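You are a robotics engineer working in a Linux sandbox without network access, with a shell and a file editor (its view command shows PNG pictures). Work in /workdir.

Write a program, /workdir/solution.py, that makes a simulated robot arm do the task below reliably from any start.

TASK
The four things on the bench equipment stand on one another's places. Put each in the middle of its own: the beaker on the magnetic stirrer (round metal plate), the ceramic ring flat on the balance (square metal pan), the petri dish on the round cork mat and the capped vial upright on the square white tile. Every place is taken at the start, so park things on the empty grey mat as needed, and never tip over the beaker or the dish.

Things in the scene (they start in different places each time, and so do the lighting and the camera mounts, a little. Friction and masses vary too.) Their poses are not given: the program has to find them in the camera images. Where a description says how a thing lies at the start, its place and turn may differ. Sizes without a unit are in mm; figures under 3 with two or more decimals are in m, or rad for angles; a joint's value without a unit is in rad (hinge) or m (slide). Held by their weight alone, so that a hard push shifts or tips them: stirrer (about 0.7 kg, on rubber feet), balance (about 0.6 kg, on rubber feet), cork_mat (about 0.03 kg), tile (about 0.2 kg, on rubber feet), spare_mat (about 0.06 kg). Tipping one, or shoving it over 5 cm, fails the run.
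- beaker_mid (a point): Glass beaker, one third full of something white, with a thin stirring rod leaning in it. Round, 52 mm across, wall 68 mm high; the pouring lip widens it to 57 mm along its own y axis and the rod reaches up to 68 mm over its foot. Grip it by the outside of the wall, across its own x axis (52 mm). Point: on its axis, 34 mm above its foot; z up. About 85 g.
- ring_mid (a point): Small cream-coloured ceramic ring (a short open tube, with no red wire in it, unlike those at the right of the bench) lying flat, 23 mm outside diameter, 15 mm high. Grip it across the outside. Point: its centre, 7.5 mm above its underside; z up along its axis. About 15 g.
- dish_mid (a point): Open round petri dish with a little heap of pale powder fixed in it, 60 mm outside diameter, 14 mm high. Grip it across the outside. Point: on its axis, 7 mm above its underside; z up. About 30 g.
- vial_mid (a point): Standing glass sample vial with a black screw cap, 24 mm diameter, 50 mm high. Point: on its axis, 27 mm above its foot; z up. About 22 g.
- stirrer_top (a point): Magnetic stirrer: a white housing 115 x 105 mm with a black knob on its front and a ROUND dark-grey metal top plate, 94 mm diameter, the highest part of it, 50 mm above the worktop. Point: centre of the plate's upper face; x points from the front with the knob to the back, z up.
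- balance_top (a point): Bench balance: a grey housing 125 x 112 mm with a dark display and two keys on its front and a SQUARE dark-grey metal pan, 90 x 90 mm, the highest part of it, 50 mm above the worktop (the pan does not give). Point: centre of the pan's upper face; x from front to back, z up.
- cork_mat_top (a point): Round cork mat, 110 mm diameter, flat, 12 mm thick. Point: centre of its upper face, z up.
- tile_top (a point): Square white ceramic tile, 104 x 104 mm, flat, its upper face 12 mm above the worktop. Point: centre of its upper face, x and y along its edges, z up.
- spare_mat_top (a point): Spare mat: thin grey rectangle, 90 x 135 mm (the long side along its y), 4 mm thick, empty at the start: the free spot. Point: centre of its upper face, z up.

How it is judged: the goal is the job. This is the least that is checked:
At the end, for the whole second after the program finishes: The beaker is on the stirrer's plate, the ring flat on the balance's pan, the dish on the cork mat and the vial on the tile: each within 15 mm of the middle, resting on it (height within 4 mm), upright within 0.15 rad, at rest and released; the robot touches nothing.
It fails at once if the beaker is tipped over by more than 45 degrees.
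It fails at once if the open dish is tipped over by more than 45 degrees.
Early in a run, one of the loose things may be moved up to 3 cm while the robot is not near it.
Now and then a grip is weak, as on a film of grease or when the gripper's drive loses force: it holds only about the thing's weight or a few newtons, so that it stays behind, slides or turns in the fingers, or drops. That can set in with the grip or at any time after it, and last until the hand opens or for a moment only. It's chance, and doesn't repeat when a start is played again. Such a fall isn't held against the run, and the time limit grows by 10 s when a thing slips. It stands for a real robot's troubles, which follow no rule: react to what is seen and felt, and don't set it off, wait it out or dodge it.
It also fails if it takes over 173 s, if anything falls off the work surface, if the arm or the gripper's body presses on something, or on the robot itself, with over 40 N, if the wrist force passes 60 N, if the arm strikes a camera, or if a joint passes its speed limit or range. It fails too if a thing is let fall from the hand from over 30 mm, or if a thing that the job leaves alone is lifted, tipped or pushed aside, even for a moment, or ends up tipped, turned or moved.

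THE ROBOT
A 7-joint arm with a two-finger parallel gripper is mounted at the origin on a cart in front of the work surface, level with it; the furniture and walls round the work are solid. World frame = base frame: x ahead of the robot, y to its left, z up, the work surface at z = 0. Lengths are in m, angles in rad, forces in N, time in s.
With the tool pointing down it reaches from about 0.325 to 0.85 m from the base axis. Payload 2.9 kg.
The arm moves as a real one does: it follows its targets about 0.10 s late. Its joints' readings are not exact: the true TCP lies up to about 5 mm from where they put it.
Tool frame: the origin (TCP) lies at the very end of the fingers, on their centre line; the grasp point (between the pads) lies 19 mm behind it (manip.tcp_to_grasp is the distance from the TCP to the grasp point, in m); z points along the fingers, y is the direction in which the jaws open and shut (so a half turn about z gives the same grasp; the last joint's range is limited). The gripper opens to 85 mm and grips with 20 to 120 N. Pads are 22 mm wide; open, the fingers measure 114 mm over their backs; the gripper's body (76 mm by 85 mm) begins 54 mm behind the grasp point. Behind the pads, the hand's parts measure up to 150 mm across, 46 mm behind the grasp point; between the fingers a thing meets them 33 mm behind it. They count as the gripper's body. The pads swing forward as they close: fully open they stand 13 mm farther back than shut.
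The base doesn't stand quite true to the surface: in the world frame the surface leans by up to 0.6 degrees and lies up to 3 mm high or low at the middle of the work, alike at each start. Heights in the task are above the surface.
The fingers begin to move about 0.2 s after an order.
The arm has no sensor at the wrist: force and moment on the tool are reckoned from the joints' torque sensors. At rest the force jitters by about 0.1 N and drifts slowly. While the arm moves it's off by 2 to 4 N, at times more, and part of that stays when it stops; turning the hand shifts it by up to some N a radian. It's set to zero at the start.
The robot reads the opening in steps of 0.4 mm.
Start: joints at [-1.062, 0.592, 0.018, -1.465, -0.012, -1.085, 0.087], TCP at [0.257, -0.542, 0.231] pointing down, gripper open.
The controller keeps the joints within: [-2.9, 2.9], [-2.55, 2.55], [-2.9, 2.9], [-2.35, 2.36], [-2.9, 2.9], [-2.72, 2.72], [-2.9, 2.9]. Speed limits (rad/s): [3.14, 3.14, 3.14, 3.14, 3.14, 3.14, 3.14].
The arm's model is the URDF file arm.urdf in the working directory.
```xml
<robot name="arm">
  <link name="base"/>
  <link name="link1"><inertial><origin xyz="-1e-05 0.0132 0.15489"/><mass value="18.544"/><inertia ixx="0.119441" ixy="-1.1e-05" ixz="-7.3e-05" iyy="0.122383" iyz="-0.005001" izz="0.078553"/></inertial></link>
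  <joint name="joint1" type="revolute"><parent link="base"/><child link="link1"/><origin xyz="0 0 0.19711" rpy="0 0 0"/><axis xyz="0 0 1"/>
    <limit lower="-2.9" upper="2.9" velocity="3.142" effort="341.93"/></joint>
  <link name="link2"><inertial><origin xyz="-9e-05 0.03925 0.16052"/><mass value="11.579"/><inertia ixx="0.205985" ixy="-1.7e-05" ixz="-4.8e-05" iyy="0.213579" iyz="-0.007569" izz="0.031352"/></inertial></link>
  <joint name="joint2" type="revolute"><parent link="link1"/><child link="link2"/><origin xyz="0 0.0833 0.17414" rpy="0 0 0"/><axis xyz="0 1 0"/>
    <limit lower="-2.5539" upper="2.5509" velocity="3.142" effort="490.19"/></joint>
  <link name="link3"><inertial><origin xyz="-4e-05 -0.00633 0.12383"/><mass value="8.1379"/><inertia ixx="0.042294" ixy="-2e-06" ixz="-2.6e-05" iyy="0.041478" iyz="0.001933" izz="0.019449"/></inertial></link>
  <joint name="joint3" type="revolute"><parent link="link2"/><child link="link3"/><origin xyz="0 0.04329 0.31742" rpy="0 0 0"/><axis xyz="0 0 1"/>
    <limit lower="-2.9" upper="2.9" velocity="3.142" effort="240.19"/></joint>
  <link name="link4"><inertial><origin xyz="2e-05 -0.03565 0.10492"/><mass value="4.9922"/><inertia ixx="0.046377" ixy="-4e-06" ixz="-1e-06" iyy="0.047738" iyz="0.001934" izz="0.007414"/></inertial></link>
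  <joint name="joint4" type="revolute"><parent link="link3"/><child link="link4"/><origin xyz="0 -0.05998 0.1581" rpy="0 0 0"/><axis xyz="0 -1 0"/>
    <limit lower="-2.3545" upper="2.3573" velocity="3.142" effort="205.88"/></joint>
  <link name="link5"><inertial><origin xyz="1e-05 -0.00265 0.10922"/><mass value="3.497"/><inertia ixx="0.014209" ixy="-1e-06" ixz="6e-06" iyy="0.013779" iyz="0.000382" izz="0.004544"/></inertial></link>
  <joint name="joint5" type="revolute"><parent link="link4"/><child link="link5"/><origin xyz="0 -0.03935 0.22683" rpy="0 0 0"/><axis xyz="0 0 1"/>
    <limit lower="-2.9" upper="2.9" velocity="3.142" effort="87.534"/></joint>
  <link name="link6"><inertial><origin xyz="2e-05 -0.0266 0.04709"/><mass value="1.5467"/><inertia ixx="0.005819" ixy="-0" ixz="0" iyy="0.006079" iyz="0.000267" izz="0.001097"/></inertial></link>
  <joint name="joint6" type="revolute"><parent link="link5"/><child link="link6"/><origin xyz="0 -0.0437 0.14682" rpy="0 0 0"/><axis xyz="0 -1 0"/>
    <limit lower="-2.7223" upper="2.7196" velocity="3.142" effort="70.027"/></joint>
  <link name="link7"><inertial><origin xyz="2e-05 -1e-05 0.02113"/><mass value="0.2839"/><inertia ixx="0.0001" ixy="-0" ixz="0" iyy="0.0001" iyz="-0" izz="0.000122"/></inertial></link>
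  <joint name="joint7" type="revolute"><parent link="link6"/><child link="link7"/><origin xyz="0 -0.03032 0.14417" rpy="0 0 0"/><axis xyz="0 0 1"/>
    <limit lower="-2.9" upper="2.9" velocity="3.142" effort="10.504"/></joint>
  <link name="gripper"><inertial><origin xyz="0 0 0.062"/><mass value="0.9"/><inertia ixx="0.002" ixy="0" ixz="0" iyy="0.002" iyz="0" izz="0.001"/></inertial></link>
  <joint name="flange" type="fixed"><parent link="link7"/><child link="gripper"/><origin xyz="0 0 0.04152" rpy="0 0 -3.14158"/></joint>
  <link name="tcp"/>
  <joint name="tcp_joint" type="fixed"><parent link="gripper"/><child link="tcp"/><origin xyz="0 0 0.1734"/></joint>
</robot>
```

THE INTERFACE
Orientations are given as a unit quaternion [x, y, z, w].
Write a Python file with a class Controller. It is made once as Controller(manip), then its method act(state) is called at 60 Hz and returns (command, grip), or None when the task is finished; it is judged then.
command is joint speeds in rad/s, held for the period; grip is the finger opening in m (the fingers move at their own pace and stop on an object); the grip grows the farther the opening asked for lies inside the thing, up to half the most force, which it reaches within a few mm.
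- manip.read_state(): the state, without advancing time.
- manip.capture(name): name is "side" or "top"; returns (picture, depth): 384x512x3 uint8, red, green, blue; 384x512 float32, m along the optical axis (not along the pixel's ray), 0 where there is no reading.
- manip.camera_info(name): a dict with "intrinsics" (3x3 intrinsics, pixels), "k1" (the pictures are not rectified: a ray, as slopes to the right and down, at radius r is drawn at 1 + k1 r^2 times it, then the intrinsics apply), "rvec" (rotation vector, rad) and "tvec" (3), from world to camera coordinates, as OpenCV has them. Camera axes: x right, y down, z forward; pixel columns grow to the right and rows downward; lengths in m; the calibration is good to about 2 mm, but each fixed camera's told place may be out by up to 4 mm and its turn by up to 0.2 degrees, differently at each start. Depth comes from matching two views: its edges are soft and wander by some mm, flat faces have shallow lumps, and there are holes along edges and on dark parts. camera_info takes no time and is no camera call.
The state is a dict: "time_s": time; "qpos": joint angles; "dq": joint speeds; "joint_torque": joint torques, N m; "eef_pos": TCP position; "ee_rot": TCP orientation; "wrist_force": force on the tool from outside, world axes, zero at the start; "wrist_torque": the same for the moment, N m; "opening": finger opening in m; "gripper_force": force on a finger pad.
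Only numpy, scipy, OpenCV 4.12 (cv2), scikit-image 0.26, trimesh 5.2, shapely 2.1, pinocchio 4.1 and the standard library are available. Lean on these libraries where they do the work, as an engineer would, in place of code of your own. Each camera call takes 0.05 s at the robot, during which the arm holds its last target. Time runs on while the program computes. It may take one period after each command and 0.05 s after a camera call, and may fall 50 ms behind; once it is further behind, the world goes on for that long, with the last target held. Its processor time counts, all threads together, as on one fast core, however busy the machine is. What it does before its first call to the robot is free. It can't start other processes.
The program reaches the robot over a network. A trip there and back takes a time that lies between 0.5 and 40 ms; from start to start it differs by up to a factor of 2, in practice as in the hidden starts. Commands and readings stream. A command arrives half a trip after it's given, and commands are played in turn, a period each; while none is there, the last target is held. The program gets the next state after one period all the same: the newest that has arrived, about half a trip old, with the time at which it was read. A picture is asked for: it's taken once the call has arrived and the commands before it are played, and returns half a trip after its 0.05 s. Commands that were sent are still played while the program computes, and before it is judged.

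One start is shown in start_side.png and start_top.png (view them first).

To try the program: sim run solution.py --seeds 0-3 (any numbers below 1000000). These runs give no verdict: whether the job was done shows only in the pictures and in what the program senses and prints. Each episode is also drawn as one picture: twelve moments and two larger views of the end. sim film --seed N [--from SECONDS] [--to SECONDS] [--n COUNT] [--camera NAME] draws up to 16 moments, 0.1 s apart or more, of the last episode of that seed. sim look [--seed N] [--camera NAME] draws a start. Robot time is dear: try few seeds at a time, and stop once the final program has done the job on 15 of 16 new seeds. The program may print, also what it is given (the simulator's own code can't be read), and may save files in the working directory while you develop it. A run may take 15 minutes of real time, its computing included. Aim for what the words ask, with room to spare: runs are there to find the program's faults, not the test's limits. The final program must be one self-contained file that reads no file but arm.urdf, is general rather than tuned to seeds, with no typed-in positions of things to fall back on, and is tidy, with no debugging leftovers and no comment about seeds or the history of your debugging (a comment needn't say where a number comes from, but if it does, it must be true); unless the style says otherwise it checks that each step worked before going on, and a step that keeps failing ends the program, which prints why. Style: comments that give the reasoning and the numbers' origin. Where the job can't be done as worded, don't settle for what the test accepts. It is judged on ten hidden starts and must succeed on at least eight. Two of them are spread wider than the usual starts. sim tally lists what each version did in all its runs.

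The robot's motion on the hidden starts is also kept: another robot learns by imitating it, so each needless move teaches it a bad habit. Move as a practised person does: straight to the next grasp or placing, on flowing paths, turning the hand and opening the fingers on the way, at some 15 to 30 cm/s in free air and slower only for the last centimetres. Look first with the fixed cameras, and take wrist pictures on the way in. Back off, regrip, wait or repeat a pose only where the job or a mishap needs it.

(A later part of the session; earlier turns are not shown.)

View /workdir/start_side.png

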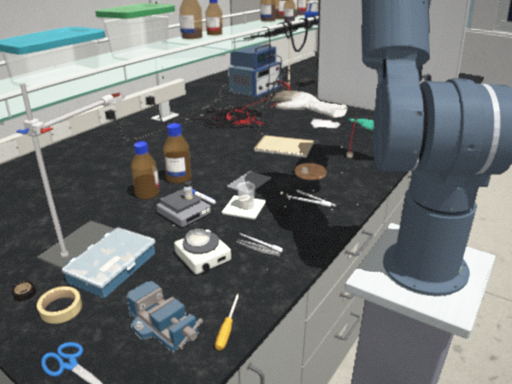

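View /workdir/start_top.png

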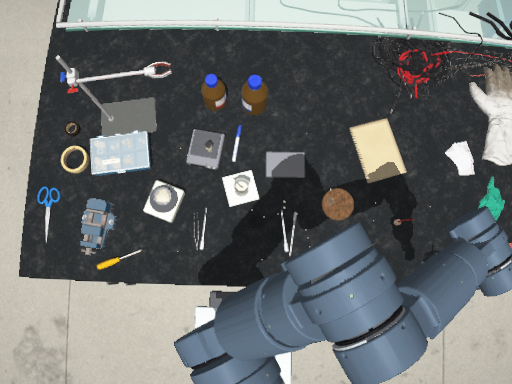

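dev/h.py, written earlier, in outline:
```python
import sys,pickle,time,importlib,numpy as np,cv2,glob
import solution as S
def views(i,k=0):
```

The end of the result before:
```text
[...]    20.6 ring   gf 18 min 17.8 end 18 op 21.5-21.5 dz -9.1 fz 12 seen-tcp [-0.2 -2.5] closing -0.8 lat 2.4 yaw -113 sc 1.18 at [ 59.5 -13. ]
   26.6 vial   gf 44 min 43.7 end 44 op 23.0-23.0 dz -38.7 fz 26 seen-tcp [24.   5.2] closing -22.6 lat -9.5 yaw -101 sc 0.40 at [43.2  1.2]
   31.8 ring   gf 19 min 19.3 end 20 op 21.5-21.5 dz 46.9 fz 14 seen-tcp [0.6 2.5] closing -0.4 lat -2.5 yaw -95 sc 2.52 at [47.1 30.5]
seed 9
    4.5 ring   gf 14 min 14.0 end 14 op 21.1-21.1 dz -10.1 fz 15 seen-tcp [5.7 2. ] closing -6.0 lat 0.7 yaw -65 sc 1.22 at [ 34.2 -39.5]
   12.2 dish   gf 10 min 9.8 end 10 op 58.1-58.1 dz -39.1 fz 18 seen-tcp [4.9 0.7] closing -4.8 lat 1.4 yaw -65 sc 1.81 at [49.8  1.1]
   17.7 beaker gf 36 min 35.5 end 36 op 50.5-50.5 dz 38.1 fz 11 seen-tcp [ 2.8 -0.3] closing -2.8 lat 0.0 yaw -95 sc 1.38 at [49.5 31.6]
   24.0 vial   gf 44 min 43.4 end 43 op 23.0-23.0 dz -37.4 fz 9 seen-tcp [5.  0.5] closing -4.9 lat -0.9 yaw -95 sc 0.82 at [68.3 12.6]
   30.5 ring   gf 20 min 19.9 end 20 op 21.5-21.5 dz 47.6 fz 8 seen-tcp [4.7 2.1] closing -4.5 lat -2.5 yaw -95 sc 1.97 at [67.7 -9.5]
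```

```bash
cd /workdir/dev; cat > he.py <<'E'
import subprocess,re,numpy as np,sys
t=subprocess.run(['python3','ana.py']+sys.argv[1:],capture_output=True,text=True).stdout
R=[];seed=None
for l in t.splitlines():
    if l.startswith('seed'): seed=int(l.split()[1])
    m=re.search(r'closing (\S+) lat \S+ yaw (\S+) sc (\S+) at \[ *(\S+) +(\S+) *\]',l)
    if m and abs(float(m[1]))<15: R.append([seed]+[float(x) for x in m.groups()])
R=np.array(R);c=R[:,1];yaw=np.radians(R[:,2]);d=np.c_[np.sin(yaw),-np.cos(yaw)];p=R[:,4:6]/100;r=p/np.linalg.norm(p,axis=1)[:,None];tn=r[:,::-1]*[-1,1]
for name,A in (('xy',d),('polar',np.c_[(d*r).sum(1),(d*tn).sum(1)]),('xy+rot+scale',np.c_[d,(d*(p-[.55,0])).sum(1),(d*(p-[.55,0])[:,::-1]*[-1,1]).sum(1)])):
    x=np.linalg.lstsq(A,c,rcond=None)[0];e=c-A@x
    print(name,x.round(1),'rms',e.std().round(2),'max',abs(e).max().round(1),'within-seed',np.std(np.concatenate([e[R[:,0]==s]-e[R[:,0]==s].mean() for s in set(R[:,0])])).round(2))
E
python3 he.py 0 1 2 3 4 5 6 7 8 9; python3 pl.py 8 8 12.5
cat > looks.py <<'E'
from h import *
import copy
def hand(p):
    corners = np.array([(x, y, z) for x in (-1, 1) for y in (-1, 1) for z in (0, 1)], float)
    inner = p["opening"] / 2 + 0.008
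    parts = [corners * (0.013, 0.009, -0.05) + (0, side * inner, 0) for side in (-1, 1)]
    parts.append(corners * (0.03, 0.075, -0.12) + (0, 0, -0.05));parts.append(corners * (0.04, 0.04, -0.2) + (0, 0, -0.07))
    return [part @ p['rot'].T + p['point'] for part in parts]
def looks(seed):
    d=pickle.load(open(f'/workdir/dev/data/run{seed}.pkl','rb'));cams={c:S.Camera(c,d['info'][c]) for c in ('top','side')};P=d['pics'];i=0;sc=None
    while i<len(P):
        n=2 if P[i]['cam']=='top' else 1
        vs=[S.View(cams[p['cam']],p['rgb'],p['depth'],hand(p)) for p in P[i:i+n]]
        if sc is None: sc=S.Scene(vs)
        yield sc,P[i],vs,d;i+=n
def crop(v,xy,z,w=30,f=4):
    x,y=v.camera.project(np.r_[xy,z]).round().astype(int);im=v.colour[...,::-1].astype(np.uint8).copy();im[v.robot,2]=np.maximum(im[v.robot,2],90)
    im=cv2.copyMakeBorder(im,w,w,w,w,0)[y:y+2*w,x:x+2*w];return cv2.resize(im,None,fx=f,fy=f,interpolation=cv2.INTER_CUBIC)
if __name__=='__main__':
    r=[]
    for seed,name,ts in ((6,'beaker',(0.1,7.4,10,16.2)),(8,'vial',(31.3,34.8)),(4,'dish',(30.2,)),(3,'vial',(35.6,))):
        for sc,p,vs,d in looks(seed):
            if len(vs)==2 and any(abs(p['t']-t)<.45 for t in ts):
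                t=p['things'][name] if p['things'] else (sc.things[name].xy,.012);xy=sc.stations[t[2] if p['things'] else 'tile'].xy
                r.append(np.vstack([crop(v,xy,.03) for v in vs]))
    cv2.imwrite('m2.png',np.hstack(r))
E
python3 looks.py
```

View /workdir/dev/m.png

View /workdir/dev/m2.png

```text
xy [2.6 3.1] rms 2.27 max 6.0 within-seed 1.59
polar [3.1 2.7] rms 2.16 max 6.1 within-seed 1.24
xy+rot+scale [2.6 3.1 5.1 2.6] rms 2.13 max 5.8 within-seed 1.3
```

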